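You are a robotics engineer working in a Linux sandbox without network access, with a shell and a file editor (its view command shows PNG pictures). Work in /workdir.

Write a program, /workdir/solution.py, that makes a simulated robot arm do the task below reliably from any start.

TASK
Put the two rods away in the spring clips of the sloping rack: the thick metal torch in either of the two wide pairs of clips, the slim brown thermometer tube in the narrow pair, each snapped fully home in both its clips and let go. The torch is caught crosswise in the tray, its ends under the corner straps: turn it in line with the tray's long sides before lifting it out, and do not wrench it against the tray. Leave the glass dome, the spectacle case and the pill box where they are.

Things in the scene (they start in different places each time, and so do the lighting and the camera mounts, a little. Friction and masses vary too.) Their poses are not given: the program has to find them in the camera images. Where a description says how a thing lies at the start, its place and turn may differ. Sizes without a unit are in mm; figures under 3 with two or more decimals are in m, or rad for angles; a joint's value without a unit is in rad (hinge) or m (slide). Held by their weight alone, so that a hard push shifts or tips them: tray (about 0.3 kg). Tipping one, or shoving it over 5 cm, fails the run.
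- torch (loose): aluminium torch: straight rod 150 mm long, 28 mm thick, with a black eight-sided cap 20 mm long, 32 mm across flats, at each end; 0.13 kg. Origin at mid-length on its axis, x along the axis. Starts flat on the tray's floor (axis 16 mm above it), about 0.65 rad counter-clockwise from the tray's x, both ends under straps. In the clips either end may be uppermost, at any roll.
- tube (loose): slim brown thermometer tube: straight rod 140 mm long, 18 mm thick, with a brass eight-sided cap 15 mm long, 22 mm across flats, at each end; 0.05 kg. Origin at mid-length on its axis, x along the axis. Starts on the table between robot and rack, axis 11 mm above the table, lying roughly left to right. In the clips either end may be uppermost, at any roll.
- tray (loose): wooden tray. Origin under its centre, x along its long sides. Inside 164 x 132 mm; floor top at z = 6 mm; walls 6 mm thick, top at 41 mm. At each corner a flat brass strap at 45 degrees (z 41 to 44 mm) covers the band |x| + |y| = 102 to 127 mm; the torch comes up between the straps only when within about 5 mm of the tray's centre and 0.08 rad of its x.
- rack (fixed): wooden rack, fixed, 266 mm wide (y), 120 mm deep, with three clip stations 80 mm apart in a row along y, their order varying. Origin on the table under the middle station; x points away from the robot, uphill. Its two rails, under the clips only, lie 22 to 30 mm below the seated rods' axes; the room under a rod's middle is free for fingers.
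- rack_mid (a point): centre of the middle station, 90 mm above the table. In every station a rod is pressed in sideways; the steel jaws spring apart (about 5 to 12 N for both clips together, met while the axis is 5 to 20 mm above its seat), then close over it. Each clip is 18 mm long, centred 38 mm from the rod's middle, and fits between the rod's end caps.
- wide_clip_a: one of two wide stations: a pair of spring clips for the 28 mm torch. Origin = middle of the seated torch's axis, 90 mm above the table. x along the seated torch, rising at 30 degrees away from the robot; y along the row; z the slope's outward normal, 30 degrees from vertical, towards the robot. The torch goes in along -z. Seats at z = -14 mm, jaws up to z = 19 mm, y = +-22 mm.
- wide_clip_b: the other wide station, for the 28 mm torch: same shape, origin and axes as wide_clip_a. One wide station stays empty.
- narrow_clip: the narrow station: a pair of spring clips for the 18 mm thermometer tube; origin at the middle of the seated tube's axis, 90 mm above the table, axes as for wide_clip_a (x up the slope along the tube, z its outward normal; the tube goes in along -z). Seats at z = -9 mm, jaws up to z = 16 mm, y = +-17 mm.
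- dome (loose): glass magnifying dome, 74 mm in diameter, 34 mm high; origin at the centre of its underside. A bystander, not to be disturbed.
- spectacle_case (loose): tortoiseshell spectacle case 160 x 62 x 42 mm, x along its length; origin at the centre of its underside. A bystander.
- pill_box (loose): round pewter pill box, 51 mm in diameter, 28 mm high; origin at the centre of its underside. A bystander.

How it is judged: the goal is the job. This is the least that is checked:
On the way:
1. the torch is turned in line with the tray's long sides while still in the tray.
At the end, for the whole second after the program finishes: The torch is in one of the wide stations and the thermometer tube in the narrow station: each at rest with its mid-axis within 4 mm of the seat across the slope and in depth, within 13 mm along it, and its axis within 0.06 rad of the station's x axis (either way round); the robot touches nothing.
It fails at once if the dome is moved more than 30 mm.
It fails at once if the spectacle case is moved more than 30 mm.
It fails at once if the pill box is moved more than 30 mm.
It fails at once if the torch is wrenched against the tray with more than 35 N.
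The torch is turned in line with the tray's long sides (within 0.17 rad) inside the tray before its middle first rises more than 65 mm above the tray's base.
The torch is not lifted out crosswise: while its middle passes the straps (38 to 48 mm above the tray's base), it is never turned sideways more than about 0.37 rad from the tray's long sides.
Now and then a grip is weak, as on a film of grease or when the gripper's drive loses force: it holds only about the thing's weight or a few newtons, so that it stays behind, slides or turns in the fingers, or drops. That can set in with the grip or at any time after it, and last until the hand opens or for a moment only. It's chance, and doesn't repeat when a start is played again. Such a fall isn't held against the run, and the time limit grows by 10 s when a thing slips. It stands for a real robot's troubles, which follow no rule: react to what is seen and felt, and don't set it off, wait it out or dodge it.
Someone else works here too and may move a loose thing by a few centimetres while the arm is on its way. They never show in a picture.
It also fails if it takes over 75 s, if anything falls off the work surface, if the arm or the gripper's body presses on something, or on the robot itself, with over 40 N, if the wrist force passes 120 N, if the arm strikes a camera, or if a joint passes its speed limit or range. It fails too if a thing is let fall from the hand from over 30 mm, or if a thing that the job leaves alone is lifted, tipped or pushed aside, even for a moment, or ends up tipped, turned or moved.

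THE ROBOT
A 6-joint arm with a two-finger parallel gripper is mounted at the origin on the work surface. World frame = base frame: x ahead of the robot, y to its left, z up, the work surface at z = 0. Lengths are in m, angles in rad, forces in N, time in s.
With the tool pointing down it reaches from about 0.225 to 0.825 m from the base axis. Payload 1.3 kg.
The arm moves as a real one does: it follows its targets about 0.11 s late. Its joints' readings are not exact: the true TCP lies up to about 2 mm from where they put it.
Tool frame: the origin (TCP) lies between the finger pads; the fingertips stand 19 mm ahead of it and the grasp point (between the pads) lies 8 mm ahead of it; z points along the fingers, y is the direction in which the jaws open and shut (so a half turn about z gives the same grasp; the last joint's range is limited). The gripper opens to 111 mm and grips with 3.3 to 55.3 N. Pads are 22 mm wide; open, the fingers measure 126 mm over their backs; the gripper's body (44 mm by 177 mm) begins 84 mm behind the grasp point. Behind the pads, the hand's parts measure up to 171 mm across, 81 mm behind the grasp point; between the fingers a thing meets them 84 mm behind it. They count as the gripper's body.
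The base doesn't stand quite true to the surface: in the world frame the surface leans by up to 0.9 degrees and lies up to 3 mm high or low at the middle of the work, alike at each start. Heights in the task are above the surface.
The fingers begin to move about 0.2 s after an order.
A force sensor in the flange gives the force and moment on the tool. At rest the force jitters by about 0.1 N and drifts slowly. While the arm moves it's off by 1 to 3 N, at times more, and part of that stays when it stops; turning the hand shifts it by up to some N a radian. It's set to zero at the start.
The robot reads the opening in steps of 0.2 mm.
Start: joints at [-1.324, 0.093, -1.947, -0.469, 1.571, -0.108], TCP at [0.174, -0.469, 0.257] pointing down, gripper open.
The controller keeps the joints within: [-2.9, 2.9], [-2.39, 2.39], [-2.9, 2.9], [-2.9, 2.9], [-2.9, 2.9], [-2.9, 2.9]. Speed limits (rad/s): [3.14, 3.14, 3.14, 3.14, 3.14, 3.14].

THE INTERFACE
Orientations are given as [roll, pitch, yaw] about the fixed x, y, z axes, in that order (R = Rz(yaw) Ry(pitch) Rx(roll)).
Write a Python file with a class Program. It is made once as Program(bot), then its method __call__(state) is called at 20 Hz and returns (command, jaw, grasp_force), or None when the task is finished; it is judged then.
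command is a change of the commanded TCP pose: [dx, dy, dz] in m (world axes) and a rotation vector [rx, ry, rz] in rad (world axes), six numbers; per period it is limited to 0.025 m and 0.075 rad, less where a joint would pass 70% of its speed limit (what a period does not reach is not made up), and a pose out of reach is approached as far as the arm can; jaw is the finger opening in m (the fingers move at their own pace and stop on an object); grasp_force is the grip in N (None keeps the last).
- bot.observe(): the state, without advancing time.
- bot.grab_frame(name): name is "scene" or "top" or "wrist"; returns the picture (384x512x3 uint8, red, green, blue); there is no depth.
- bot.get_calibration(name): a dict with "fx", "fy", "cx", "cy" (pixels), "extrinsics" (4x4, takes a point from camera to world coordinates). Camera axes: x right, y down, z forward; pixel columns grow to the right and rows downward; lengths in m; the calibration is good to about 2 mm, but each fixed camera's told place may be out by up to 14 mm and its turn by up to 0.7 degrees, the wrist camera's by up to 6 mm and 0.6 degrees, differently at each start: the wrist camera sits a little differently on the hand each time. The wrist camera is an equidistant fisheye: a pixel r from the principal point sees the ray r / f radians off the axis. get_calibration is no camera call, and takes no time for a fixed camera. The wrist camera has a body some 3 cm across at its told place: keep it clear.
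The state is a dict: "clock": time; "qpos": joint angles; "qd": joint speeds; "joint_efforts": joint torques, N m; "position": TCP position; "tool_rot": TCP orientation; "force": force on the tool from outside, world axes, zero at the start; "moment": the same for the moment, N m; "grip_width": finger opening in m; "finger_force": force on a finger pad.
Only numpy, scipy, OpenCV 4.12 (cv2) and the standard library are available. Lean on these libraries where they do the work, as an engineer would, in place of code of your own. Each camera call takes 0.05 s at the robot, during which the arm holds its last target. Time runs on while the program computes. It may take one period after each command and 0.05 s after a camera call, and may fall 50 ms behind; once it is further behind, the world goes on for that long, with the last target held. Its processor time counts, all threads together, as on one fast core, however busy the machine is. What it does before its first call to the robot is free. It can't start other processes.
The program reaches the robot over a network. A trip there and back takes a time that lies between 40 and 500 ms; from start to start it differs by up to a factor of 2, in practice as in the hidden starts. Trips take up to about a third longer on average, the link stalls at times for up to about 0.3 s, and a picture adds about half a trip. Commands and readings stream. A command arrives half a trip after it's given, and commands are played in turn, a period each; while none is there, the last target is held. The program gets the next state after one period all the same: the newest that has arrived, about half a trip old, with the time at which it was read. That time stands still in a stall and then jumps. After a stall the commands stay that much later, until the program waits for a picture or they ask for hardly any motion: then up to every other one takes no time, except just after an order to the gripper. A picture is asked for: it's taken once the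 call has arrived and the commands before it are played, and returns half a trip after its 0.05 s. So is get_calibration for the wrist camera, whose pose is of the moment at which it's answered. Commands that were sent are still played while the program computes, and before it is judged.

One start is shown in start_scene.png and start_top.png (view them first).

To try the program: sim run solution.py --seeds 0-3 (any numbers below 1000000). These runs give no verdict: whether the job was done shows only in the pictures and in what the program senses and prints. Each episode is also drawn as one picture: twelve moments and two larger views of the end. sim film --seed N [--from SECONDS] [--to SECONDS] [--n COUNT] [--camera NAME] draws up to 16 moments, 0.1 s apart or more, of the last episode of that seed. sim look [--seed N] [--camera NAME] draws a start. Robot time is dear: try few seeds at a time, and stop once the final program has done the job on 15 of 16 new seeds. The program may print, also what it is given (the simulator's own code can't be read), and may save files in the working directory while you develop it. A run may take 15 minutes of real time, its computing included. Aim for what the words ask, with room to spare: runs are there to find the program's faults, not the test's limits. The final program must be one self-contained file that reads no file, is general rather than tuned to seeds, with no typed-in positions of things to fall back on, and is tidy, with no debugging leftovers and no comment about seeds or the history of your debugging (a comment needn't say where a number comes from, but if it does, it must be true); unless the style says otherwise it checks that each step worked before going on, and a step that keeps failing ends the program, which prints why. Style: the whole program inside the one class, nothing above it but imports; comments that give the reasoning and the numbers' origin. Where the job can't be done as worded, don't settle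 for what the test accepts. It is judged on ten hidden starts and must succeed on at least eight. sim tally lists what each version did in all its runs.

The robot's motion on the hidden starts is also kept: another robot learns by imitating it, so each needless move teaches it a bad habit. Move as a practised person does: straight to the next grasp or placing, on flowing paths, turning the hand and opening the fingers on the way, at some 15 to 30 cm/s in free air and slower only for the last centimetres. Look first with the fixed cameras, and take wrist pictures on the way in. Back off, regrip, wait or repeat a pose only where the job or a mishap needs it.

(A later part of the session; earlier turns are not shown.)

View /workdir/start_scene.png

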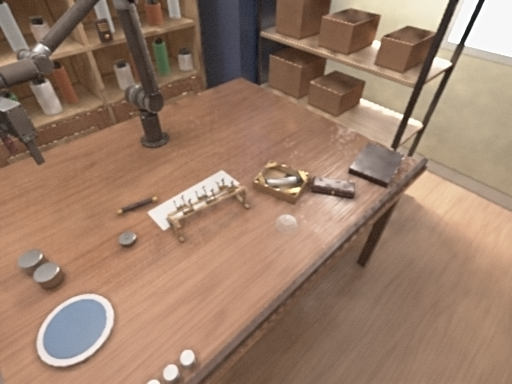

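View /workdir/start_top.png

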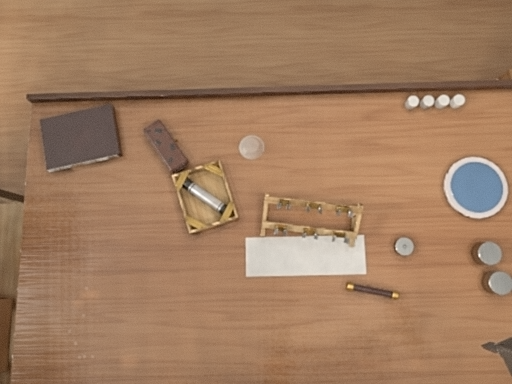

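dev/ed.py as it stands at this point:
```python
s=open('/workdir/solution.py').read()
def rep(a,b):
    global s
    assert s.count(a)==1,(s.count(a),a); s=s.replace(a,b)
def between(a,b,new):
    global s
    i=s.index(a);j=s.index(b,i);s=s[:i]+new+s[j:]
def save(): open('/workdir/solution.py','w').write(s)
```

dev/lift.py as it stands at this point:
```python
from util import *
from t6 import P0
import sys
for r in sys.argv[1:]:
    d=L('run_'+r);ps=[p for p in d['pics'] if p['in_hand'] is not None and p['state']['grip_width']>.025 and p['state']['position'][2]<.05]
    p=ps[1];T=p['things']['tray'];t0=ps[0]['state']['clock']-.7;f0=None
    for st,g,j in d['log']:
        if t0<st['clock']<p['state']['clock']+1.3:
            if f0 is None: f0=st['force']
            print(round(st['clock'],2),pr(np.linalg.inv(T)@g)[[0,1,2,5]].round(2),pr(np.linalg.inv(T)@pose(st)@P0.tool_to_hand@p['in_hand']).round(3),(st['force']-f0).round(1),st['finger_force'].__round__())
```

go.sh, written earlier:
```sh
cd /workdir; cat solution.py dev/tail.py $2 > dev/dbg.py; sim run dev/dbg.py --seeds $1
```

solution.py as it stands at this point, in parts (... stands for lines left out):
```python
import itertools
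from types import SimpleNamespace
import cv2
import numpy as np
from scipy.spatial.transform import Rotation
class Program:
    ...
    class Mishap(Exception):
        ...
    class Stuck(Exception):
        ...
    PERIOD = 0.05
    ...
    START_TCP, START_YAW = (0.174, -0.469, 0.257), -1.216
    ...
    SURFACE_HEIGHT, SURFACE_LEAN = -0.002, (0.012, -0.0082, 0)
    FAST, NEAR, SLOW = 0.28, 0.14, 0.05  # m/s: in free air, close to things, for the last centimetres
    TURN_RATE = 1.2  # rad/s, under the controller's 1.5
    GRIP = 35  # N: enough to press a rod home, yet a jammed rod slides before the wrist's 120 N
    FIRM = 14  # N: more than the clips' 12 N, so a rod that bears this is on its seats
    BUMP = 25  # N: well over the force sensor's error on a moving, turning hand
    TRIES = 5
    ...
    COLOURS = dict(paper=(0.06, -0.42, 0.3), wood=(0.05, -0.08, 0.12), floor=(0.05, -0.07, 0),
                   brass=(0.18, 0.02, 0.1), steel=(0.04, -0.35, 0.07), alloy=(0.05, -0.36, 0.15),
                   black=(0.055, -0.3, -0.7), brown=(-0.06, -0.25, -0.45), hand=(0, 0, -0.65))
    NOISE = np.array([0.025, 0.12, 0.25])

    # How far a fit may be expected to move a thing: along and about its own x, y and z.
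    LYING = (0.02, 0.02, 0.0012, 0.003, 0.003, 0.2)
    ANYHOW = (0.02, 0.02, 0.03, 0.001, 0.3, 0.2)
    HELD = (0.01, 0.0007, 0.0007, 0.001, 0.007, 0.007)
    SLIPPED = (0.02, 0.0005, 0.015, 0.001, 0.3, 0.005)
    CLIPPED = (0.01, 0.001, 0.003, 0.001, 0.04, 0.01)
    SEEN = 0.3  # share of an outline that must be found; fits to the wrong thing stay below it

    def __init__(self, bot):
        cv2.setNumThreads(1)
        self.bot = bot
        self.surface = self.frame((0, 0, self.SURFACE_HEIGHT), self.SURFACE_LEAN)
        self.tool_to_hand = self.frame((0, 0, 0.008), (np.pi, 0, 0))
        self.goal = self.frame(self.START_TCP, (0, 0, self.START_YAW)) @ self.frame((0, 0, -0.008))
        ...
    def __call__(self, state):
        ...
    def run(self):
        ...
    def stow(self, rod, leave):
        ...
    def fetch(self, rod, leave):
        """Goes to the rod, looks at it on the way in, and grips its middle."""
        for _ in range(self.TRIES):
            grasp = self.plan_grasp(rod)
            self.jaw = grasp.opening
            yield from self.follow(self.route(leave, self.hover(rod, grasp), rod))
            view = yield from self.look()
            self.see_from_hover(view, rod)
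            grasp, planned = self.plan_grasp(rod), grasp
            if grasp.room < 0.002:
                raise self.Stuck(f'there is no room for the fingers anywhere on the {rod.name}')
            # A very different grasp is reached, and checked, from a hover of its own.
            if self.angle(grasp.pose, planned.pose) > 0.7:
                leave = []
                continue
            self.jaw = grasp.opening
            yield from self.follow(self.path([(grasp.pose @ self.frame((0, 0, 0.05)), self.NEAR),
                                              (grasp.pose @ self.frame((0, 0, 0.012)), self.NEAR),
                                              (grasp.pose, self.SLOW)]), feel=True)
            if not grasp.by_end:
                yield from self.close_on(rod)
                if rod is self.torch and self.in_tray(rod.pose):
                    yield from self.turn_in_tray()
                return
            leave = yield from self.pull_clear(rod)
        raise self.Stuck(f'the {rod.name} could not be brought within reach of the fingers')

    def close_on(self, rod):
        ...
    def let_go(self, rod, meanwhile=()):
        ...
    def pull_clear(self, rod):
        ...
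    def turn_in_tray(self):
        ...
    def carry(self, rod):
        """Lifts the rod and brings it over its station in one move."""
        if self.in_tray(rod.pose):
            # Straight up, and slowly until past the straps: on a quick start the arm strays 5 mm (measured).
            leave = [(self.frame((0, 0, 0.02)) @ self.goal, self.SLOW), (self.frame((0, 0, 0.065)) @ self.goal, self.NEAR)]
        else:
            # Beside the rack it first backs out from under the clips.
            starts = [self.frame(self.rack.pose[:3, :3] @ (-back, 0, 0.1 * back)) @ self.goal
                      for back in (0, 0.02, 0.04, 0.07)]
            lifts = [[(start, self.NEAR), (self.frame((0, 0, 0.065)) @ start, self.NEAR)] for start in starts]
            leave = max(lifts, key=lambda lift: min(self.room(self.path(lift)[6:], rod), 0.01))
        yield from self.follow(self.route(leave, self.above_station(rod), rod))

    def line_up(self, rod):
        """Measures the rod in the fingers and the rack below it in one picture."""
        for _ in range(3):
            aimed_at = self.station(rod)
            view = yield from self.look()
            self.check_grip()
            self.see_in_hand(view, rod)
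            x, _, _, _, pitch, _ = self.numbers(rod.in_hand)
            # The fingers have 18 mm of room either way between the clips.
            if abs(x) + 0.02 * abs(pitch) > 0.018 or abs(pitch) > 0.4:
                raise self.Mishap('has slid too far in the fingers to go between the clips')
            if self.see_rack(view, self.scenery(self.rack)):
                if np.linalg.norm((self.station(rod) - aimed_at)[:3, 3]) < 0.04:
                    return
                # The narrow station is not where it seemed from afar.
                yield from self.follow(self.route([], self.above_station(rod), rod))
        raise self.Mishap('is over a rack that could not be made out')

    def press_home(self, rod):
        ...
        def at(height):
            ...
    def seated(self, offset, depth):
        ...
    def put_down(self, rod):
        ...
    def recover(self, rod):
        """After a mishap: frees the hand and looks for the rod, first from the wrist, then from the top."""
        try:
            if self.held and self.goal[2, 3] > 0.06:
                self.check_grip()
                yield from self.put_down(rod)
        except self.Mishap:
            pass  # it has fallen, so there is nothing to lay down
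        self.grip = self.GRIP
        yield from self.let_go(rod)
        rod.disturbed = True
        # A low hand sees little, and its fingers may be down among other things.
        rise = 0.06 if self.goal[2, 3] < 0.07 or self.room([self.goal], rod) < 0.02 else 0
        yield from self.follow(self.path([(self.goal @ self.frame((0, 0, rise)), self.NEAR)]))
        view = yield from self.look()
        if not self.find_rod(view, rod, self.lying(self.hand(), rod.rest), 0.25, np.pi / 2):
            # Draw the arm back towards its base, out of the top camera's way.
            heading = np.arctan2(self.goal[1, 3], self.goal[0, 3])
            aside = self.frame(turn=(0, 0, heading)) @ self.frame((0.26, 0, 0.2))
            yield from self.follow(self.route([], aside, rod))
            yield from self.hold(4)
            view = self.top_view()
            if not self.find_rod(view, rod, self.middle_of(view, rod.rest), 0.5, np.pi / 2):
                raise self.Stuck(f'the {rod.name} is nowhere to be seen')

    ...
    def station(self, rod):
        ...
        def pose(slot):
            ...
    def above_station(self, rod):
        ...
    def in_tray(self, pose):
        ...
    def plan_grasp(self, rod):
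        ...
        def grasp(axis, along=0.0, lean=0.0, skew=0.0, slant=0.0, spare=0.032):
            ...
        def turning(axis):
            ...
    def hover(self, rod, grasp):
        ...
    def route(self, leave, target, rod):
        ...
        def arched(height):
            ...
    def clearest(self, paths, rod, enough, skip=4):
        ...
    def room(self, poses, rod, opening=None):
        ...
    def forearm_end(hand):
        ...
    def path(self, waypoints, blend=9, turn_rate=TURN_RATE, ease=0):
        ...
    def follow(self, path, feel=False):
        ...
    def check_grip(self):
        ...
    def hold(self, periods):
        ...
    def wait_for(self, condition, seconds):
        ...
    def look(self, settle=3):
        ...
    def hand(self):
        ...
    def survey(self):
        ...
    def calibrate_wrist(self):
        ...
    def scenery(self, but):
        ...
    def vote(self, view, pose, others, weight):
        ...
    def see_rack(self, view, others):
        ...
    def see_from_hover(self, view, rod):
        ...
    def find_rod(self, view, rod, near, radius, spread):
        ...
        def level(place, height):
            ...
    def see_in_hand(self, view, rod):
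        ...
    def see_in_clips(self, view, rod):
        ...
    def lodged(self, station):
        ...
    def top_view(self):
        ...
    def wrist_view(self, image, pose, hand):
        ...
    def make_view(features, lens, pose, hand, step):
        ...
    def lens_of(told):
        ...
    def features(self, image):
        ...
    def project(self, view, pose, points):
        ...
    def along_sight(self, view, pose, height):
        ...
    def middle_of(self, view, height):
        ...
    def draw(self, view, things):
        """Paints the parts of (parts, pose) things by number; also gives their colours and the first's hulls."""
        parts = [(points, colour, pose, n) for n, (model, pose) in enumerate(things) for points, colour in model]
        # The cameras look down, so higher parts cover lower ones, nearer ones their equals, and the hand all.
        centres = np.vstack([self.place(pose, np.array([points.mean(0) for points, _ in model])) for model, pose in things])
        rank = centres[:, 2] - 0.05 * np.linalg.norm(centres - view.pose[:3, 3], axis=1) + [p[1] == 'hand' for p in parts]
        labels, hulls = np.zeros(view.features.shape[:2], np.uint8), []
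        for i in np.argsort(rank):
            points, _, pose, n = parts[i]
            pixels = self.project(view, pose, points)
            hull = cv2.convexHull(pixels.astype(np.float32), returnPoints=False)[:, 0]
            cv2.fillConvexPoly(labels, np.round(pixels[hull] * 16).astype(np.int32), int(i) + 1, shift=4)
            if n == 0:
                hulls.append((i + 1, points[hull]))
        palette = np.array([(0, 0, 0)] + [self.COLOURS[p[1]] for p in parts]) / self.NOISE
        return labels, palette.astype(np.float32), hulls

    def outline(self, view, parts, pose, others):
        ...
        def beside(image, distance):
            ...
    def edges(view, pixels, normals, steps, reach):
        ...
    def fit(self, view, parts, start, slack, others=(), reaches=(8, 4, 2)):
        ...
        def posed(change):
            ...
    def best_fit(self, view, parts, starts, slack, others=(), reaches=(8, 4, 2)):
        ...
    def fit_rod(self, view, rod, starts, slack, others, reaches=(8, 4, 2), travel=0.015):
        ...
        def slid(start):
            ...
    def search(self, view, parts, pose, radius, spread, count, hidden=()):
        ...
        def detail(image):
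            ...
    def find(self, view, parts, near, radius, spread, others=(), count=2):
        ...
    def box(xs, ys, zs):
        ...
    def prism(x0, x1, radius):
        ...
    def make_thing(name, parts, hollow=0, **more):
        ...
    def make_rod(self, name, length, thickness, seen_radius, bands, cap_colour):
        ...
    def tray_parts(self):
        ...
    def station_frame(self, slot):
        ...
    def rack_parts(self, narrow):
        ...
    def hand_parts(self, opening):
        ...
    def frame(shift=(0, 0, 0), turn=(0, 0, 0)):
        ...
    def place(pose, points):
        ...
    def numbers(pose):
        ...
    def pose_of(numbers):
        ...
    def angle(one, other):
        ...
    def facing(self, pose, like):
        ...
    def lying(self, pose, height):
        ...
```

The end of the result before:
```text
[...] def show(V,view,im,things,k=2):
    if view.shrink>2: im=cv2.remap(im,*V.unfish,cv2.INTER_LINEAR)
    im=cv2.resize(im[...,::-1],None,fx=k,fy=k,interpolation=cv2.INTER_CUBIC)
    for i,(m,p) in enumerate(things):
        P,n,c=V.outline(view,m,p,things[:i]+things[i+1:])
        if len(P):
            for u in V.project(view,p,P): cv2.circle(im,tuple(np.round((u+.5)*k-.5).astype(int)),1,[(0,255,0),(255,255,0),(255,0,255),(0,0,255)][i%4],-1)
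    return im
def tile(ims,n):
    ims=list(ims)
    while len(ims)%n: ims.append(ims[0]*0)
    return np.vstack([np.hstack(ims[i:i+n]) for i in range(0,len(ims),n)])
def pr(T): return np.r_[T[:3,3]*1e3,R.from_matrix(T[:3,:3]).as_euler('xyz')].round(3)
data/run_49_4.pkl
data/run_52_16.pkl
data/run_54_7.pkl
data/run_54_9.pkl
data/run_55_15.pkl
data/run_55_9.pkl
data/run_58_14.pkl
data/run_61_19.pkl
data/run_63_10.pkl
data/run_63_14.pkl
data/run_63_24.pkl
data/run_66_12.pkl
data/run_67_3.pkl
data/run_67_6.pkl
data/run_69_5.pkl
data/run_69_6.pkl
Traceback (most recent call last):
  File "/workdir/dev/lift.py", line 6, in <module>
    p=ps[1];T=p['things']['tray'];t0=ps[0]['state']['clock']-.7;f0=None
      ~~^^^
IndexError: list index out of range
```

```bash
cd /workdir/dev && cat > e2.py <<'EOF'
from ed import *
between("        # A low hand sees little, and its fingers may be down","        view = yield from self.look()\n        if not self.find_rod(view, rod, self.lying(self.hand()",
"""        # A low hand sees little, and its fingers may be down among other things. A hand that is
        # tilted to the rack's slope hides the place where a rod falls, so it also draws back.
        low = self.goal[2, 3] < 0.07
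        rise = 0.06 if low or self.room([self.goal], rod) < 0.02 else 0
        back = 0.06 if not low and self.goal[2, 2] < 0.95 else 0
        risen = self.goal @ self.frame((0, 0, rise))
        drawn_back = self.frame(self.rack.pose[:3, :3] @ (-back, 0, 0)) @ risen
        yield from self.follow(self.path([(risen, self.NEAR), (drawn_back, self.NEAR)]))
""")
save()
EOF
python3 e2.py; mk(){ (echo "FAULTS=$1"; cat inj.py) > f.py; }; mk "[('torch','carry',1.5,'drop')]"; bash go.sh 9 dev/f.py
```

```text
seed 9: ran (32.47 s, 1.72 s of it while the program computed)
  peaks (forces smoothed over 0.04 s; joint_speed as a share of its limit): {'wrist_N': 19.66, 'joint_speed': 0.4}; upsets: ['tube was moved 22 mm at 2.6 s']
  printed:
    0.51 survey rack (687.1 -58.0 3.0 | 0.011 -0.009 0.113) -1 tube (448.4 -56.8 12.0 | -0.006 -0.013 1.400) tray (544.4 163.2 4.4 | 0.011 -0.010 0.161) [0.85, 0.39, 0.53, 0.7, 0.42]
    3.81 rack False (687.1 -58.0 3.0 | 0.011 -0.009 0.113) [0.69, 0.7, 0.42] {-1: 0.43, 0: 0.39, 1: 0.39}
    3.81 hover#1 tube (415.0 -71.6 11.7 | 0.000 -0.013 1.398) [0.41] rack (687.1 -58.0 3.0 | 0.011 -0.009 0.113)
    5.72 closed 0.0172 35.0 (-0.0 0.0 -2.6 | 0.000 0.000 0.000)
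    8.76 inhand#2 (0.1 0.1 -2.5 | -0.000 -0.001 -0.001) [0.5, 0.54] [0.5, 0.54]
    8.76 rack True (673.8 -60.0 3.7 | 0.012 -0.009 0.109) [0.39, 0.31, 0.32] {-1: 1.21, 0: 1.01, 1: 1.03}
    10.51 press [-3.4  3.3 16.2] goal z -6.0 (2.0 -1.6 -0.4 | 0.007 -0.018 -0.004) 35
    11.13 clips#4 (-10.3 -0.3 0.4 | -0.000 0.001 -0.001) [0.48]
    13.75 hover#5 torch (533.4 166.4 26.3 | 0.000 -0.014 0.838) [0.49, 0.45] tray (532.8 165.1 4.2 | 0.011 -0.010 0.162)
    15.61 closed 0.0273 35.0 (-0.0 0.0 0.0 | 0.000 0.000 0.000)
    17.43 turned (-0.3 1.5 22.2 | -0.001 0.001 0.003) tray moved (0.1 -0.4 0.4 | 0.001 -0.001 -0.001) [0.44, 0.45, 0.43, 0.57]
    18.88 INJECT drop
    The torch slipped out of the fingers.
    19.81 lost at (637.3 13.6 145.2 | 0.010 -0.537 0.102) 0.0
    21.43 again#9 (529.3 -42.5 17.8 | 0.000 -0.014 0.777) [0.51, 0.51]
    23.76 hover#10 torch (530.0 -42.3 18.1 | 0.000 -0.014 0.783) [0.56] tray (532.9 164.8 4.7 | 0.012 -0.011 0.161)
    25.54 closed 0.0273 35.0 (-0.0 0.0 -0.0 | 0.000 0.000 0.000)
    27.68 inhand#11 (-0.5 -0.0 -0.1 | 0.000 -0.000 -0.001) [0.16, 0.08] [0.37, 0.38]
    27.68 rack True (673.0 -60.9 2.6 | 0.012 -0.009 0.110) [0.46, 0.4, 0.43] {-1: 2.13, 0: 1.82, 1: 1.88}
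    29.50 press [-3.9  1.1 20.5] goal z -6.0 (4.2 -0.4 0.6 | -0.003 -0.020 0.001) 35
    30.13 clips#13 (-8.8 -0.4 -0.0 | -0.000 0.015 -0.004) [0.38]
    Both rods are seated in their clips.
    saved 67_6
seed 9 drawn, picture: /workdir/pics/film_34_9.png
1 run
```

View /workdir/pics/film_34_9.png

```bash
cd /workdir/dev && python3 lift.py 67_6
```

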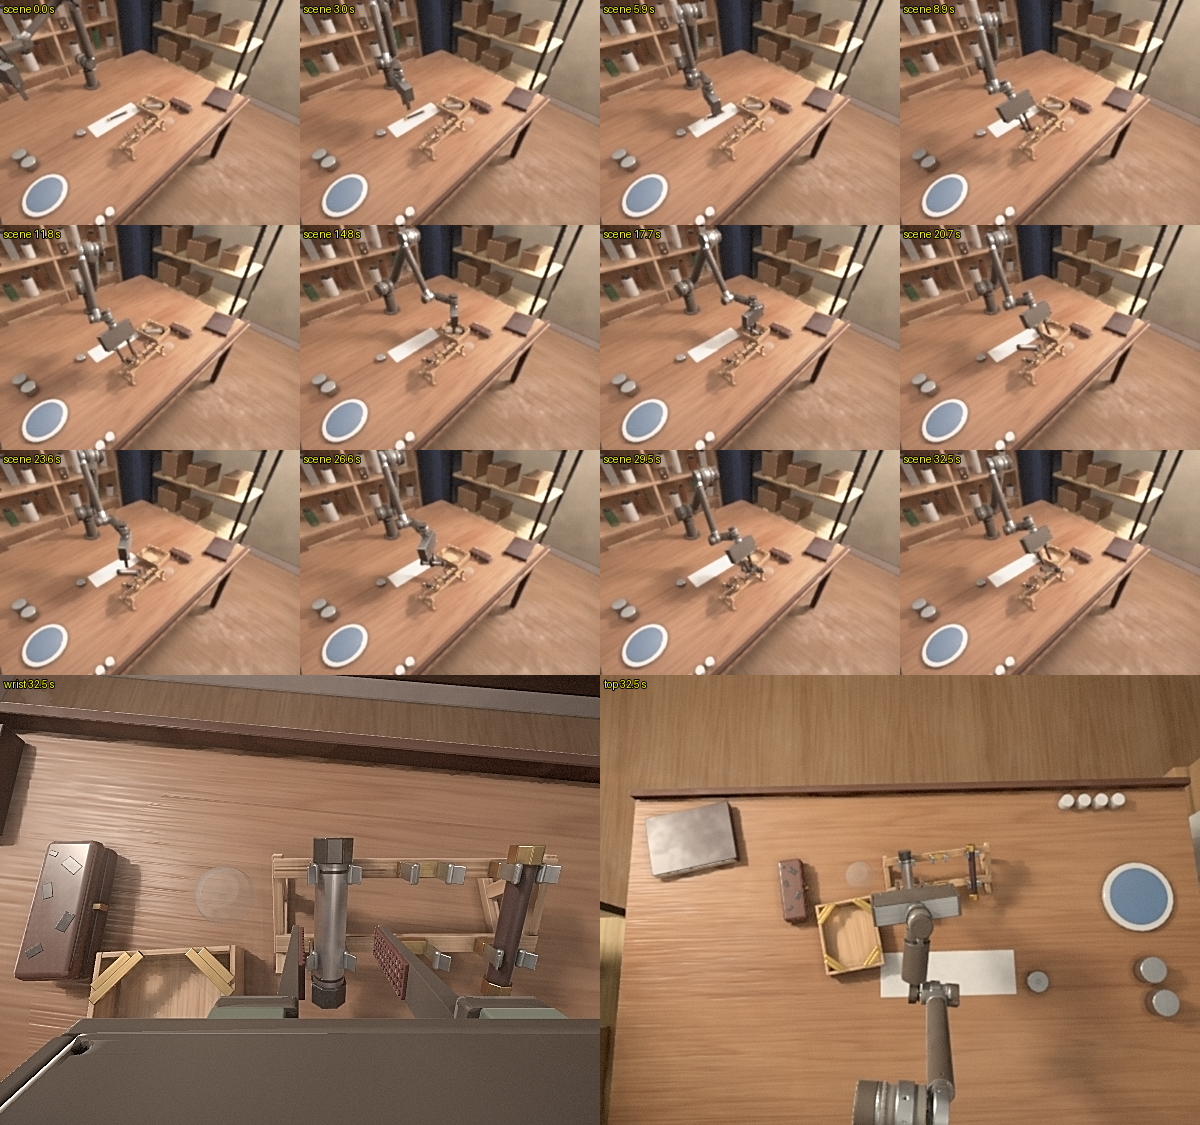

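```text
15.16 [ 1.12  1.68 20.96  0.68] [ 1.277  1.962 21.887 -0.002  0.001  0.676] [0. 0. 0.] 0
15.21 [ 1.12  1.68 20.96  0.68] [ 1.238  1.94  21.789 -0.002  0.001  0.676] [0.1 0.  0.1] 0
15.26 [ 1.12  1.68 20.96  0.68] [ 1.207  1.962 21.755 -0.002  0.001  0.676] [-0.2  0.   0.1] 0
15.31 [ 1.12  1.68 20.96  0.68] [ 1.151  1.945 21.705 -0.002  0.001  0.676] [ 0.2  0.1 -0.1] 0
15.36 [ 1.12  1.68 20.96  0.68] [ 1.117  1.95  21.69  -0.002  0.001  0.676] [0.1 0.2 0. ] 0
15.41 [ 1.12  1.68 20.96  0.68] [ 1.075  1.938 21.651 -0.002  0.001  0.676] [ 0.  0. -0.] 0
15.46 [ 1.12  1.68 20.96  0.68] [ 1.03   1.946 21.594 -0.002  0.001  0.676] [ 0.1  0.1 -0.3] 0
15.51 [ 1.12  1.68 20.96  0.68] [ 1.001  1.932 21.56  -0.002  0.001  0.676] [ 0.   0.1 -0.1] 0
15.56 [ 1.12  1.68 20.96  0.68] [ 0.974  1.95  21.548 -0.002  0.001  0.676] [0.  0.1 0.1] 0
15.61 [ 1.12  1.68 20.96  0.68] [ 1.009  1.609 21.555 -0.003  0.002  0.676] [0.1 0.1 0.3] 35
15.89 [ 1.11  1.66 20.97  0.67] [ 1.044  1.611 21.596 -0.003  0.002  0.676] [0.2 0.1 0.2] 35
15.94 [ 1.09  1.64 21.    0.66] [ 1.034  1.599 21.585 -0.003  0.002  0.676] [-0.   0.   0.1] 35
15.99 [ 1.06  1.6  21.04  0.64] [ 1.029  1.591 21.569 -0.003  0.002  0.676] [0.2 0.  0. ] 35
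16.04 [ 1.01  1.53 21.11  0.62] [ 1.048  1.612 21.591 -0.003  0.002  0.676] [ 0.2 -0.1  0.1] 35
16.09 [ 0.95  1.44 21.19  0.58] [ 1.032  1.633 21.587 -0.003  0.002  0.676] [ 0.1 -0.   0.2] 35
16.14 [ 0.88  1.34 21.3   0.54] [ 1.042  1.622 21.585 -0.003  0.002  0.671] [0.1 0.2 0. ] 35
16.19 [ 0.8   1.23 21.4   0.5 ] [ 1.031  1.648 21.581 -0.003  0.002  0.66 ] [-0.1  0.3 -0. ] 35
16.24 [ 0.72  1.12 21.51  0.45] [ 1.04   1.666 21.605 -0.003  0.002  0.643] [-0.1  0.1  0. ] 35
16.29 [ 0.65  1.01 21.62  0.41] [ 1.003  1.664 21.558 -0.003  0.002  0.619] [-0.3 -0.1  0.5] 35
16.34 [ 0.57  0.9  21.73  0.36] [ 1.038  1.666 21.578 -0.003  0.001  0.587] [ 0.4 -0.1  0.2] 35
16.39 [ 0.49  0.79 21.84  0.32] [ 1.047  1.63  21.588 -0.003  0.001  0.549] [1.  0.6 0.2] 35
16.44 [ 0.41  0.68 21.96  0.27] [ 0.951  1.636 21.58  -0.003  0.001  0.508] [0.6 0.6 0.5] 35
16.49 [ 0.33  0.56 22.07  0.23] [ 0.882  1.632 21.573 -0.003  0.001  0.465] [ 0.4 -0.3  0.6] 35
16.54 [ 0.25  0.45 22.18  0.18] [ 0.845  1.601 21.574 -0.003  0.001  0.424] [ 1.1 -0.4  0.8] 35
16.59 [ 0.18  0.34 22.28  0.14] [ 0.792  1.632 21.548 -0.003  0.001  0.382] [1.  0.  0.9] 35
16.64 [ 0.1   0.24 22.39  0.1 ] [ 0.765  1.621 21.554 -0.003  0.001  0.338] [ 0.7 -0.   1.5] 35
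16.69 [ 0.04  0.16 22.47  0.06] [ 0.723  1.607 21.568 -0.003  0.     0.294] [1.1 0.3 1.6] 35
16.74 [-0.01  0.09 22.54  0.03] [ 0.665  1.606 21.544 -0.003  0.     0.25 ] [ 1.1 -0.3  2.1] 35
16.79 [-0.04  0.04 22.58  0.02] [ 0.61   1.617 21.572 -0.003  0.     0.206] [ 0.9 -0.6  2.8] 35
16.84 [-0.06  0.02 22.61  0.  ] [ 0.556  1.629 21.549 -0.003  0.     0.162] [ 1.3 -0.3  2.9] 35
16.89 [-0.06  0.01 22.62  0.  ] [ 0.512  1.634 21.553 -0.003 -0.     0.122] [ 1.7 -0.6  3. ] 35
16.94 [-0.06  0.01 22.62  0.  ] [ 0.454  1.632 21.544 -0.003 -0.     0.086] [ 1.7 -0.3  2.7] 35
16.99 [-0.06  0.01 22.62  0.  ] [ 0.409  1.606 21.54  -0.003 -0.     0.057] [ 1.3 -1.   2.9] 35
17.04 [-0.06  0.01 22.62  0.  ] [ 0.377  1.599 21.532 -0.003 -0.     0.035] [ 1.4 -0.7  3.1] 35
17.09 [-0.06  0.01 22.62  0.  ] [ 0.361  1.599 21.539 -0.003 -0.     0.021] [ 1.7 -0.6  3.5] 35
17.14 [-0.06  0.01 22.62  0.  ] [ 0.3    1.6   21.531 -0.003 -0.     0.013] [ 1.9 -0.4  3.8] 35
17.19 [-0.06  0.01 22.67  0.  ] [ 0.251  1.588 21.51  -0.003 -0.     0.008] [ 1.8 -0.1  4.1] 35
17.48 [-0.06  0.01 22.89  0.  ] [-0.559  1.337 21.558  0.001  0.001  0.001] [ 2.6 -0.   2.4] 35
17.52 [-0.06  0.02 23.44  0.  ] [-0.789  1.26  21.596  0.002  0.002  0.001] [ 2.6 -0.3  1.9] 35
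17.57 [-0.04  0.03 24.44  0.  ] [-1.015  1.183 21.563  0.003  0.003  0.   ] [ 2.5 -0.3  1.5] 35
17.62 [-0.03  0.04 25.94  0.  ] [-1.187  1.124 21.591  0.003  0.003 -0.   ] [ 2.5 -0.1  1.4] 35
17.68 [-0.    0.06 27.89  0.  ] [-1.392  1.039 21.616  0.003  0.004 -0.   ] [ 2.3 -0.2  0.8] 35
17.73 [ 0.02  0.09 30.17  0.  ] [-1.729  0.926 21.618  0.003  0.005 -0.001] [2.4 0.1 0.2] 35
17.77 [ 0.05  0.12 32.62  0.  ] [-2.204  0.791 21.672  0.003  0.006 -0.001] [ 2.  -0.6 -0.7] 35
17.82 [ 0.08  0.14 35.2   0.  ] [-2.649  0.662 22.09   0.003  0.008 -0.001] [ 1.7 -0.  -1.9] 35
17.88 [ 0.11  0.18 38.1   0.  ] [-2.707  0.529 23.408  0.002  0.008 -0.001] [ 2.2 -0.1 -2.4] 35
17.93 [ 0.15  0.22 41.59  0.  ] [-2.66   0.411 25.378  0.002  0.007 -0.001] [ 1.7 -0.4 -2. ] 35
17.98 [ 0.2   0.26 45.89  0.  ] [-2.85   0.367 27.546  0.001  0.007 -0.001] [ 2.2  0.1 -1.9] 35
18.02 [ 0.25  0.32 51.08  0.  ] [-3.09   0.335 29.904  0.001  0.007 -0.001] [ 2.2 -0.1 -1.8] 35
18.07 [ 0.32  0.38 57.1   0.  ] [-3.423  0.287 32.36   0.001  0.007 -0.001] [ 2.1 -0.6 -2. ] 35
18.12 [ 0.45  0.35 63.72 -0.  ] [-3.878  0.243 34.964  0.     0.008 -0.001] [ 1.1 -0.9 -2.2] 35
18.18 [ 0.8  -0.15 70.75 -0.  ] [-3.719  0.313 38.309  0.     0.008 -0.001] [ 0.6  0.  -2.6] 35
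18.23 [ 1.64 -1.66 78.06 -0.  ] [-3.042  0.273 42.821  0.     0.007 -0.001] [ 1.6 -0.3 -1.9] 35
18.27 [ 3.23 -4.73 85.67 -0.  ] [-2.277  0.356 48.195  0.     0.005 -0.001] [ 2.  -0.6 -1.8] 35
18.32 [ 5.72 -9.7  93.62 -0.  ] [-1.676  0.463 54.248  0.     0.004 -0.001] [ 1.2 -0.  -1.8] 35
18.38 [  9.14 -16.6  101.73  -0.01] [-1.276  0.527 60.765  0.     0.003 -0.   ] [ 1.2 -0.5 -1.7] 35
18.43 [ 13.38 -25.22 109.66  -0.01] [-0.887  0.374 67.599  0.001  0.     0.   ] [ 1.3 -0.9 -1.7] 35
18.48 [ 18.23 -35.14 116.99  -0.01] [-0.049 -0.71  74.847  0.001 -0.005  0.   ] [ 1.2 -0.2 -2.1] 35
18.52 [ 23.47 -45.92 123.42  -0.02] [ 1.601 -3.126 82.561  0.002 -0.014 -0.   ] [ 0.5 -0.4 -2.1] 35
18.57 [ 28.96 -57.26 128.87  -0.02] [ 4.058 -7.28  90.609  0.002 -0.029 -0.001] [ 1.3  0.6 -1.6] 35
18.62 [ 34.63 -69.   133.46  -0.02] [  6.895 -13.466  98.348   0.001  -0.046  -0.003] [ 0.4 -0.1 -2.2] 35
18.68 [ 40.4  -80.98 137.41  -0.03] [ 12.373 -21.469 107.122   0.001  -0.073  -0.006] [ 1.2  0.1 -2.2] 35
```

```bash
cd /workdir/dev && cat > e3.py <<'EOF'
from ed import *
between("            # Straight up, and slowly until past the straps","        else:\n            # Beside the rack it first",
"""            # Straight up, and slowly until it is between the straps. As it starts to rise the arm strays up to
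            # 4 mm towards its base (measured), so it aims half of that outwards.
            outward = 0.002 * self.goal[:2, 3] / np.linalg.norm(self.goal[:2, 3])
            leave = [(self.frame((*outward, height)) @ self.goal, speed)
                     for height, speed in ((0.02, self.SLOW), (0.065, self.NEAR))]
""")
save()
EOF
python3 e3.py; mk(){ (echo "FAULTS=$1"; cat inj.py) > f.py; }; mk "[('torch','carry',1.65,'drop')]"; bash go.sh 9 dev/f.py; python3 lift.py 67_6 | tail -28 | cut -c1-100
```

```text
seed 9: ran (31.66 s, 1.21 s of it while the program computed)
  peaks (forces smoothed over 0.04 s; joint_speed as a share of its limit): {'wrist_N': 21.07, 'joint_speed': 0.46}; upsets: ['tube was moved 22 mm at 2.6 s']
  printed:
    0.51 survey rack (687.1 -58.0 3.0 | 0.011 -0.009 0.113) -1 tube (448.4 -56.8 12.0 | -0.006 -0.013 1.400) tray (544.4 163.2 4.4 | 0.011 -0.010 0.161) [0.85, 0.39, 0.53, 0.7, 0.42]
    3.75 rack False (687.1 -58.0 3.0 | 0.011 -0.009 0.113) [0.69, 0.7, 0.42] {-1: 0.43, 0: 0.39, 1: 0.39}
    3.75 hover#1 tube (415.0 -71.6 11.7 | 0.000 -0.013 1.399) [0.41] rack (687.1 -58.0 3.0 | 0.011 -0.009 0.113)
    5.67 closed 0.0172 35.0 (0.0 0.0 -2.5 | 0.000 0.000 0.000)
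    8.71 inhand#2 (-0.3 0.1 -2.5 | -0.000 -0.001 -0.002) [0.41, 0.51] [0.51]
    8.71 rack True (673.8 -60.1 3.9 | 0.012 -0.009 0.109) [0.39, 0.31, 0.32] {-1: 1.21, 0: 1.02, 1: 1.03}
    10.45 press [-3.3  3.1 15.8] goal z -6.0 (2.0 -1.5 -0.5 | 0.007 -0.017 -0.005) 35
    11.08 clips#4 (-10.7 -0.3 0.4 | -0.000 0.003 -0.003) [0.48]
    13.68 hover#5 torch (533.4 166.4 26.3 | 0.000 -0.014 0.838) [0.49, 0.45] tray (532.7 165.2 4.5 | 0.011 -0.010 0.162)
    15.54 closed 0.0273 35.0 (0.0 0.0 0.0 | 0.000 0.000 0.000)
    17.36 turned (-0.4 1.5 22.2 | -0.000 0.001 0.002) tray moved (0.1 -0.4 0.3 | 0.001 -0.001 -0.001) [0.44, 0.45, 0.43, 0.57]
    18.96 INJECT drop
    The torch slipped out of the fingers.
    19.74 lost at (637.7 13.6 145.8 | 0.010 -0.538 0.102) 0.0
    21.38 again#9 (529.2 -17.2 18.1 | 0.000 -0.013 0.524) [0.57]
    23.10 hover#10 torch (529.9 -17.1 18.7 | 0.000 -0.013 0.525) [0.57] tray (532.9 164.7 4.7 | 0.012 -0.011 0.161)
    24.89 closed 0.0273 35.0 (-0.0 0.0 0.0 | 0.000 0.000 0.000)
    26.88 inhand#11 (-0.3 0.0 -0.0 | 0.000 -0.000 -0.001) [0.17, 0.07] [0.39, 0.4]
    26.88 rack True (672.8 -60.6 2.3 | 0.011 -0.009 0.110) [0.47, 0.4, 0.44] {-1: 2.15, 0: 1.83, 1: 1.9}
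    28.71 press [-3.6  0.8 21.9] goal z -6.0 (4.8 -0.7 1.1 | -0.003 -0.022 0.002) 35
    29.33 clips#13 (-8.6 -0.3 0.1 | -0.000 0.008 -0.003) [0.37]
    Both rods are seated in their clips.
    saved 67_6
seed 9 drawn, picture: /workdir/pics/film_35_9.png
1 run
17.02 [-0.06  0.01 22.61  0.  ] [ 0.365  1.633 21.527 -0.003 -0.     0.022] [ 1.7 -0.9  3.8] 35
17.07 [-0.06  0.01 22.61  0.  ] [ 0.315  1.623 21.504 -0.003 -0.     0.013] [ 1.7 -0.7  4. ] 35
17.12 [-0.06  0.01 22.66  0.  ] [ 0.296  1.615 21.536 -0.003 -0.001  0.009] [ 2.2 -0.6  4.4] 35
17.41 [-0.03  0.01 22.88  0.  ] [-0.568  1.343 21.547  0.002  0.001  0.001] [ 2.7 -0.4  2.4] 35
17.46 [ 0.03  0.03 23.42  0.  ] [-0.8    1.29  21.571  0.002  0.002  0.001] [ 2.4 -0.3  2.4] 35
17.51 [ 0.14  0.05 24.41  0.  ] [-1.023  1.198 21.558  0.003  0.003  0.   ] [ 2.4 -0.3  1.8] 35
17.56 [ 0.3   0.09 25.9   0.  ] [-1.217  1.138 21.573  0.003  0.003  0.   ] [ 2.6 -0.4  1.5] 35
17.61 [ 0.52  0.14 27.84  0.  ] [-1.435  1.059 21.596  0.003  0.004 -0.   ] [ 2.5 -0.3  1. ] 35
17.66 [ 0.77  0.19 30.11  0.  ] [-1.758  0.938 21.586  0.003  0.005 -0.   ] [ 2.1 -0.3  0.3] 35
17.71 [ 1.04  0.25 32.55  0.  ] [-2.265  0.779 21.63   0.003  0.007 -0.001] [ 1.9 -0.5 -1.1] 35
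17.76 [ 1.31  0.31 35.11  0.  ] [-2.676  0.628 22.116  0.002  0.008 -0.001] [ 2.  -0.6 -1.3] 35
17.81 [ 1.56  0.38 37.98  0.  ] [-2.825  0.495 23.385  0.002  0.008 -0.001] [ 1.4 -0.4 -1.6] 35
17.86 [ 1.8   0.44 41.43  0.  ] [-2.925  0.43  25.224  0.001  0.008 -0.001] [ 1.8 -0.6 -1.8] 35
17.91 [ 1.99  0.51 45.69  0.  ] [-3.233  0.379 27.22   0.001  0.009 -0.001] [ 1.4 -0.4 -1.8] 35
17.96 [ 2.15  0.58 50.85  0.  ] [-3.575  0.344 29.339  0.001  0.01  -0.001] [ 1.8 -0.3 -1.7] 35
18.01 [ 2.28  0.65 56.82  0.  ] [-3.084  0.341 32.049  0.001  0.009 -0.001] [ 1.6 -0.9 -2.1] 35
18.06 [ 2.42  0.63 63.42 -0.  ] [-2.042  0.35  35.55   0.     0.008 -0.001] [ 1.9 -0.6 -2.4] 35
18.11 [ 2.76  0.16 70.43 -0.  ] [-0.997  0.393 39.6    0.     0.006 -0.001] [ 1.3 -0.8 -2.6] 35
18.16 [ 3.56 -1.31 77.73 -0.  ] [-0.327  0.468 44.077  0.     0.005 -0.001] [ 0.7 -0.3 -2.3] 35
18.21 [ 5.08 -4.33 85.34 -0.  ] [ 0.205  0.509 49.256  0.     0.004 -0.001] [ 1.3 -0.5 -1.9] 35
18.26 [ 7.48 -9.23 93.28 -0.  ] [ 0.667  0.591 55.216  0.     0.003 -0.001] [ 1.5 -0.7 -1. ] 35
18.31 [ 10.8  -16.08 101.41  -0.01] [ 1.06   0.666 61.766  0.     0.002 -0.001] [ 1.4  0.4 -1.6] 35
18.36 [ 14.91 -24.66 109.37  -0.01] [ 1.53   0.558 68.708  0.001 -0.001 -0.001] [ 1.1  0.1 -1.5] 35
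18.41 [ 19.63 -34.58 116.75  -0.01] [ 2.398 -0.618 75.978  0.001 -0.006 -0.   ] [ 1.2 -0.3 -2. ] 35
18.46 [ 24.75 -45.37 123.23  -0.02] [ 4.071 -3.242 83.705  0.001 -0.016 -0.001] [ 1.2 -0.5 -1.6] 35
18.51 [ 30.12 -56.74 128.73  -0.02] [ 6.476 -7.415 91.391  0.001 -0.03  -0.002] [ 1.1  0.4 -1.1] 35
18.56 [ 35.66 -68.52 133.36  -0.02] [  8.907 -13.096  98.462   0.001  -0.045  -0.003] [-0.2  0.2 -1.
18.61 [ 41.31 -80.55 137.35  -0.03] [ 14.422 -20.844 107.152   0.001  -0.073  -0.006] [ 0.9  0.8 -2.
```

```bash
cd /workdir/dev && cat > e4.py <<'EOF'
from ed import *
rep("""                raise self.Mishap('has slid too far in the fingers to go between the clips')
""","""                raise self.Mishap('has slid too far in the fingers to go between the clips')
            if self.state['finger_force'] < self.GRIP / 2:
                raise self.Mishap('is held too weakly to be pressed home')
""")
save()
EOF
python3 e4.py; cd ..; awk 'length>120{print FILENAME":"FNR": "length": "$0}' solution.py; python3 -m pyflakes solution.py 2>&1 | head; for n in $(grep -oP 'def \K\w+' solution.py); do c=$(grep -cw $n solution.py); [ $c -lt 2 ] && echo unused $n; done; wc -l solution.py
```

```text
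solution.py:201: 122:             seen, _ = self.fit_rod(view, torch, [self.hand() @ torch.in_hand], self.HELD, [(tray.parts, pose)], (4, 2, 2))
solution.py:552: 126:         parts = [(self.place(tool_in_camera, points), colour) for points, colour in self.hand_parts(self.state['grip_width'])]
solution.py:682: 122:         return SimpleNamespace(features=features, lens=lens, pose=pose, inverse=np.linalg.inv(pose), hand=hand, step=step)
solution.py:713: 124:         centres = np.vstack([self.place(pose, np.array([points.mean(0) for points, _ in model])) for model, pose in things])
solution.py:714: 122:         rank = centres[:, 2] - 0.05 * np.linalg.norm(centres - view.pose[:3, 3], axis=1) + [p[1] == 'hand' for p in parts]
unused __init__
unused __call__
971 solution.py
```

```bash
cd /workdir/dev && cat > e5.py <<'EOF'
from ed import *
rep("""            seen, _ = self.fit_rod(view, torch, [self.hand() @ torch.in_hand], self.HELD, [(tray.parts, pose)], (4, 2, 2))
""","""            expected = self.hand() @ torch.in_hand
            seen, _ = self.fit_rod(view, torch, [expected], self.HELD, [(tray.parts, pose)], (4, 2, 2))
""")
rep("""        parts = [(self.place(tool_in_camera, points), colour) for points, colour in self.hand_parts(self.state['grip_width'])]
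""","""        parts = [(self.place(tool_in_camera, points), colour)
                 for points, colour in self.hand_parts(self.state['grip_width'])]
""")
rep("""        return SimpleNamespace(features=features, lens=lens, pose=pose, inverse=np.linalg.inv(pose), hand=hand, step=step)
""","""        return SimpleNamespace(features=features, lens=lens, pose=pose, inverse=np.linalg.inv(pose),
                               hand=hand, step=step)
""")
rep("""        centres = np.vstack([self.place(pose, np.array([points.mean(0) for points, _ in model])) for model, pose in things])
        rank = centres[:, 2] - 0.05 * np.linalg.norm(centres - view.pose[:3, 3], axis=1) + [p[1] == 'hand' for p in parts]
""","""        centres = np.vstack([self.place(pose, np.array([points.mean(0) for points, _ in model]))
                             for model, pose in things])
        distances = np.linalg.norm(centres - view.pose[:3, 3], axis=1)
        rank = centres[:, 2] - 0.05 * distances + [part[1] == 'hand' for part in parts]
""")
rep("[self.COLOURS[p[1]] for p in parts]","[self.COLOURS[part[1]] for part in parts]")
rep("""    SEEN = 0.3  # share of an outline that must be found; fits to the wrong thing stay below it
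""","""    # The share of an outline that must be found. In trial pictures right fits scored from about 0.35, wrong ones
    # up to 0.28.
    SEEN = 0.3
""")
save()
EOF
python3 e5.py; cd ..; sim run solution.py --seeds 100-103
```

```text
seed 100: ran (26.55 s, 1.0 s of it while the program computed)
  peaks (forces smoothed over 0.04 s; joint_speed as a share of its limit): {'wrist_N': 20.38, 'joint_speed': 0.38}
  printed:
    The torch is not held firmly and squarely: gripping it afresh.
    Both rods are seated in their clips.
seed 101: ran (29.1 s, 1.22 s of it while the program computed)
  peaks (forces smoothed over 0.04 s; joint_speed as a share of its limit): {'wrist_N': 20.6, 'joint_speed': 0.31}
  printed:
    The tube slipped out of the fingers.
    Both rods are seated in their clips.
seed 102: ran (24.77 s, 0.9 s of it while the program computed)
  peaks (forces smoothed over 0.04 s; joint_speed as a share of its limit): {'wrist_N': 22.53, 'joint_speed': 0.36}; upsets: ['tube was moved 26 mm at 2.3 s']
  printed:
    Both rods are seated in their clips.
seed 103: ran (25.16 s, 1.09 s of it while the program computed)
  peaks (forces smoothed over 0.04 s; joint_speed as a share of its limit): {'wrist_N': 21.42, 'joint_speed': 0.7}; upsets: ['tube was moved 18 mm at 2.1 s']
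  printed:
    Both rods are seated in their clips.
seed 100 drawn, picture: /workdir/pics/film_39_100.png
seed 101 drawn, picture: /workdir/pics/film_39_101.png
seed 102 drawn, picture: /workdir/pics/film_39_102.png
seed 103 drawn, picture: /workdir/pics/film_39_103.png
4 run
```

View /workdir/pics/film_39_100.png

View /workdir/pics/film_39_101.png

```bash
cd /workdir && cat > dev/ends.py <<'EOF'
import cv2,glob,sys,numpy as np,os
ims=[]
for s in sys.argv[1:]:
    f=max(glob.glob(f'/workdir/pics/film_*_{s}.png'),key=os.path.getmtime);im=cv2.imread(f)[675:].copy()
    cv2.putText(im,s,(200,30),0,1,(0,255,0),2);ims.append(im)
cv2.imwrite('/workdir/dev/m.png',np.vstack(ims))
EOF
python3 dev/ends.py 102 103; sim tally | tail -3
```

View /workdir/dev/m.png

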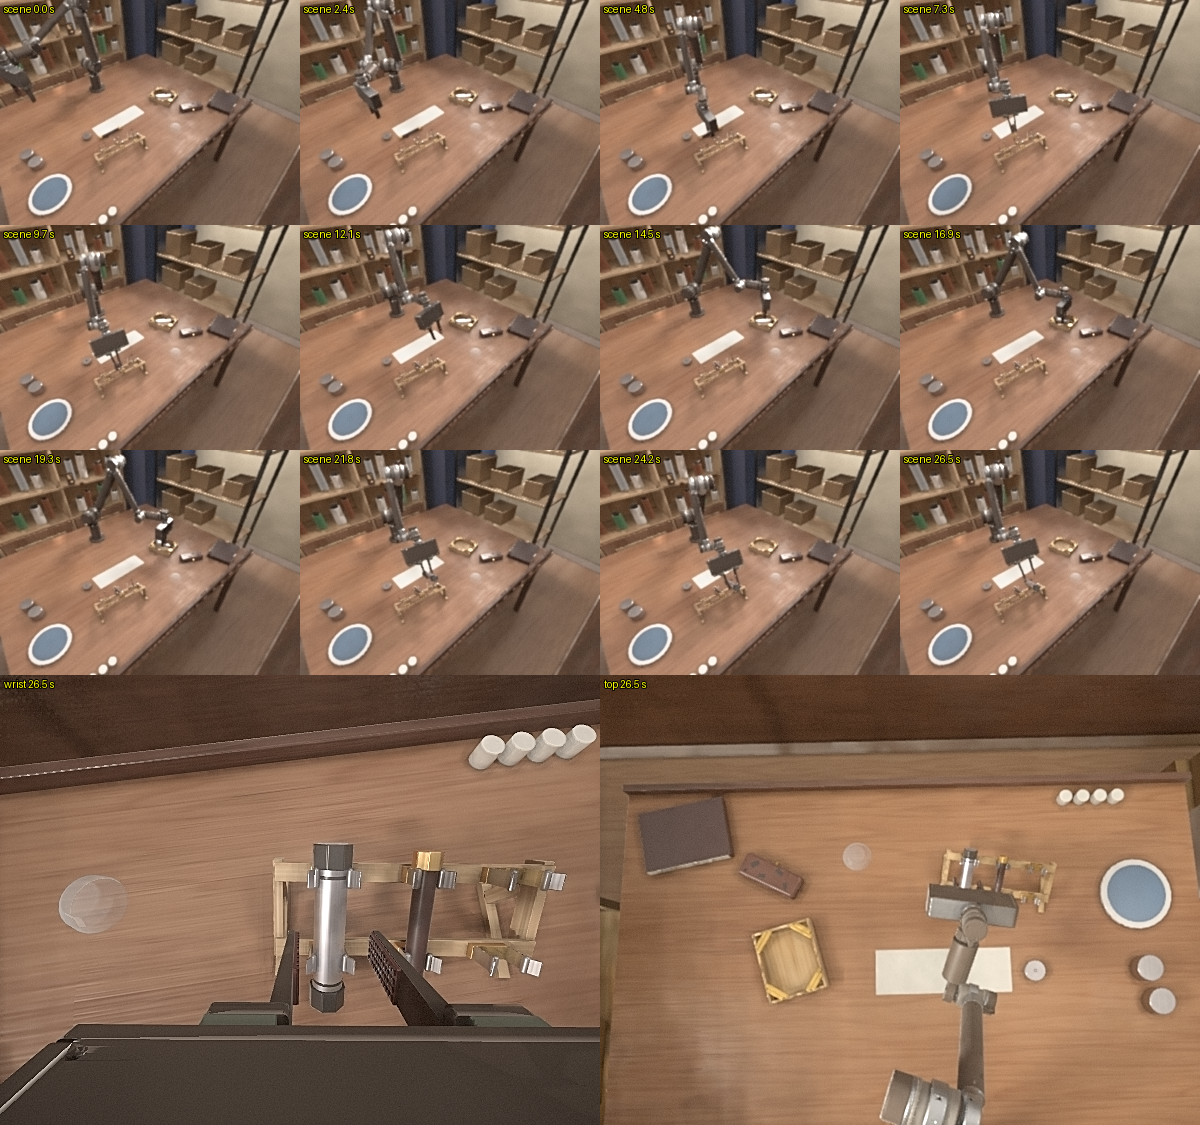

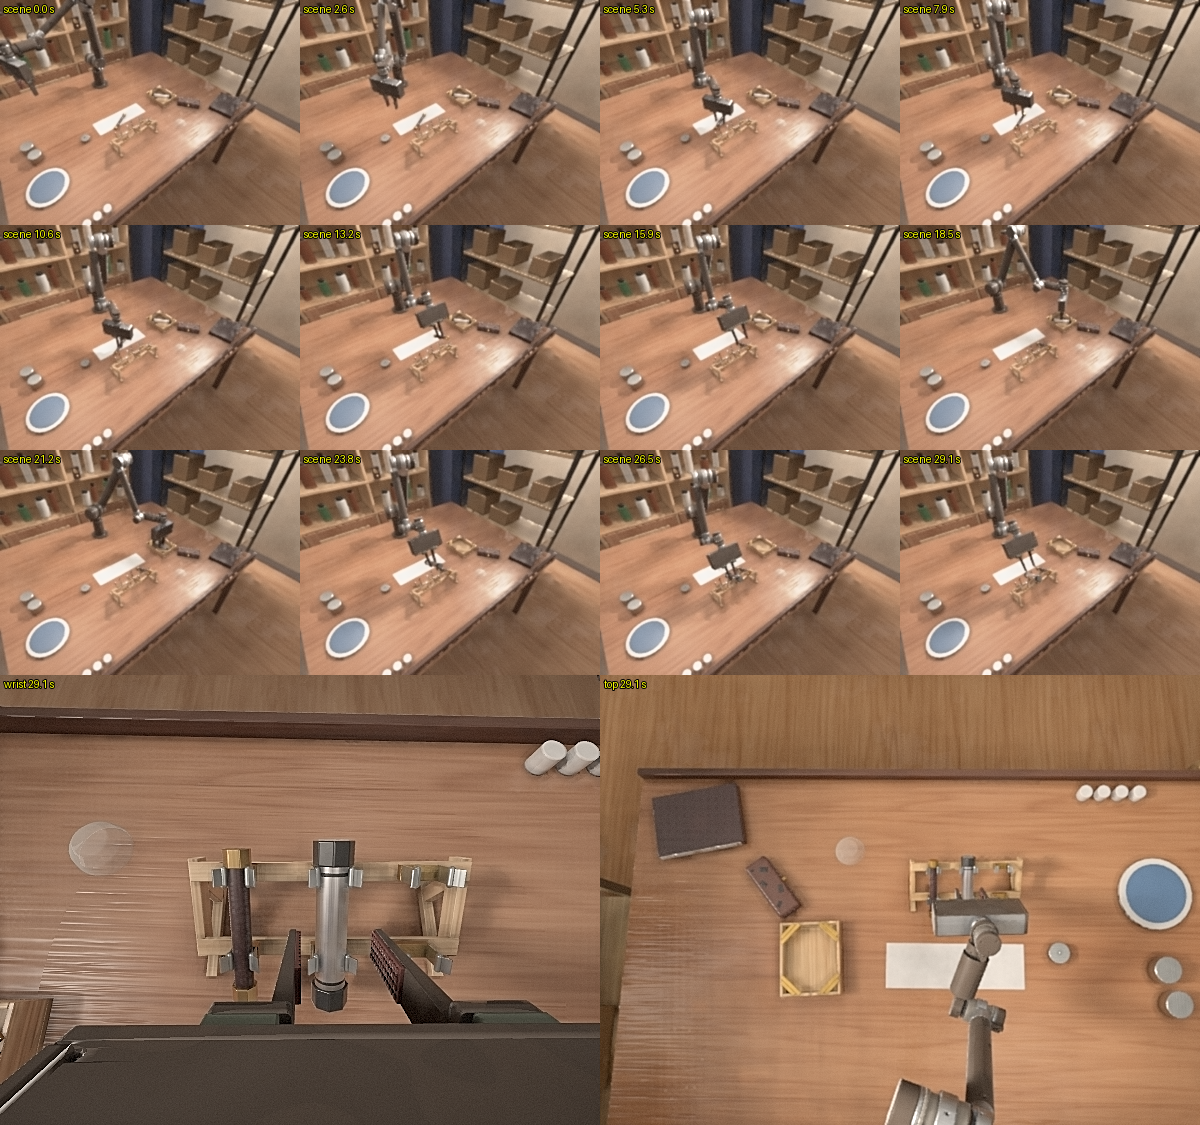

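```text
version 18, dev/dbg.py: 1 runs, on seeds 9; peak wrist force 20 N, highest fall 47 mm, largest shift of a thing to be left alone 0 mm
version 19, dev/dbg.py: 1 runs, on seeds 9; peak wrist force 21 N, highest fall 30 mm, largest shift of a thing to be left alone 0 mm
version 20, solution.py as it stands: 4 runs, on seeds 100-103; peak wrist force 22 N, highest fall 1 mm, largest shift of a thing to be left alone 0 mm
```

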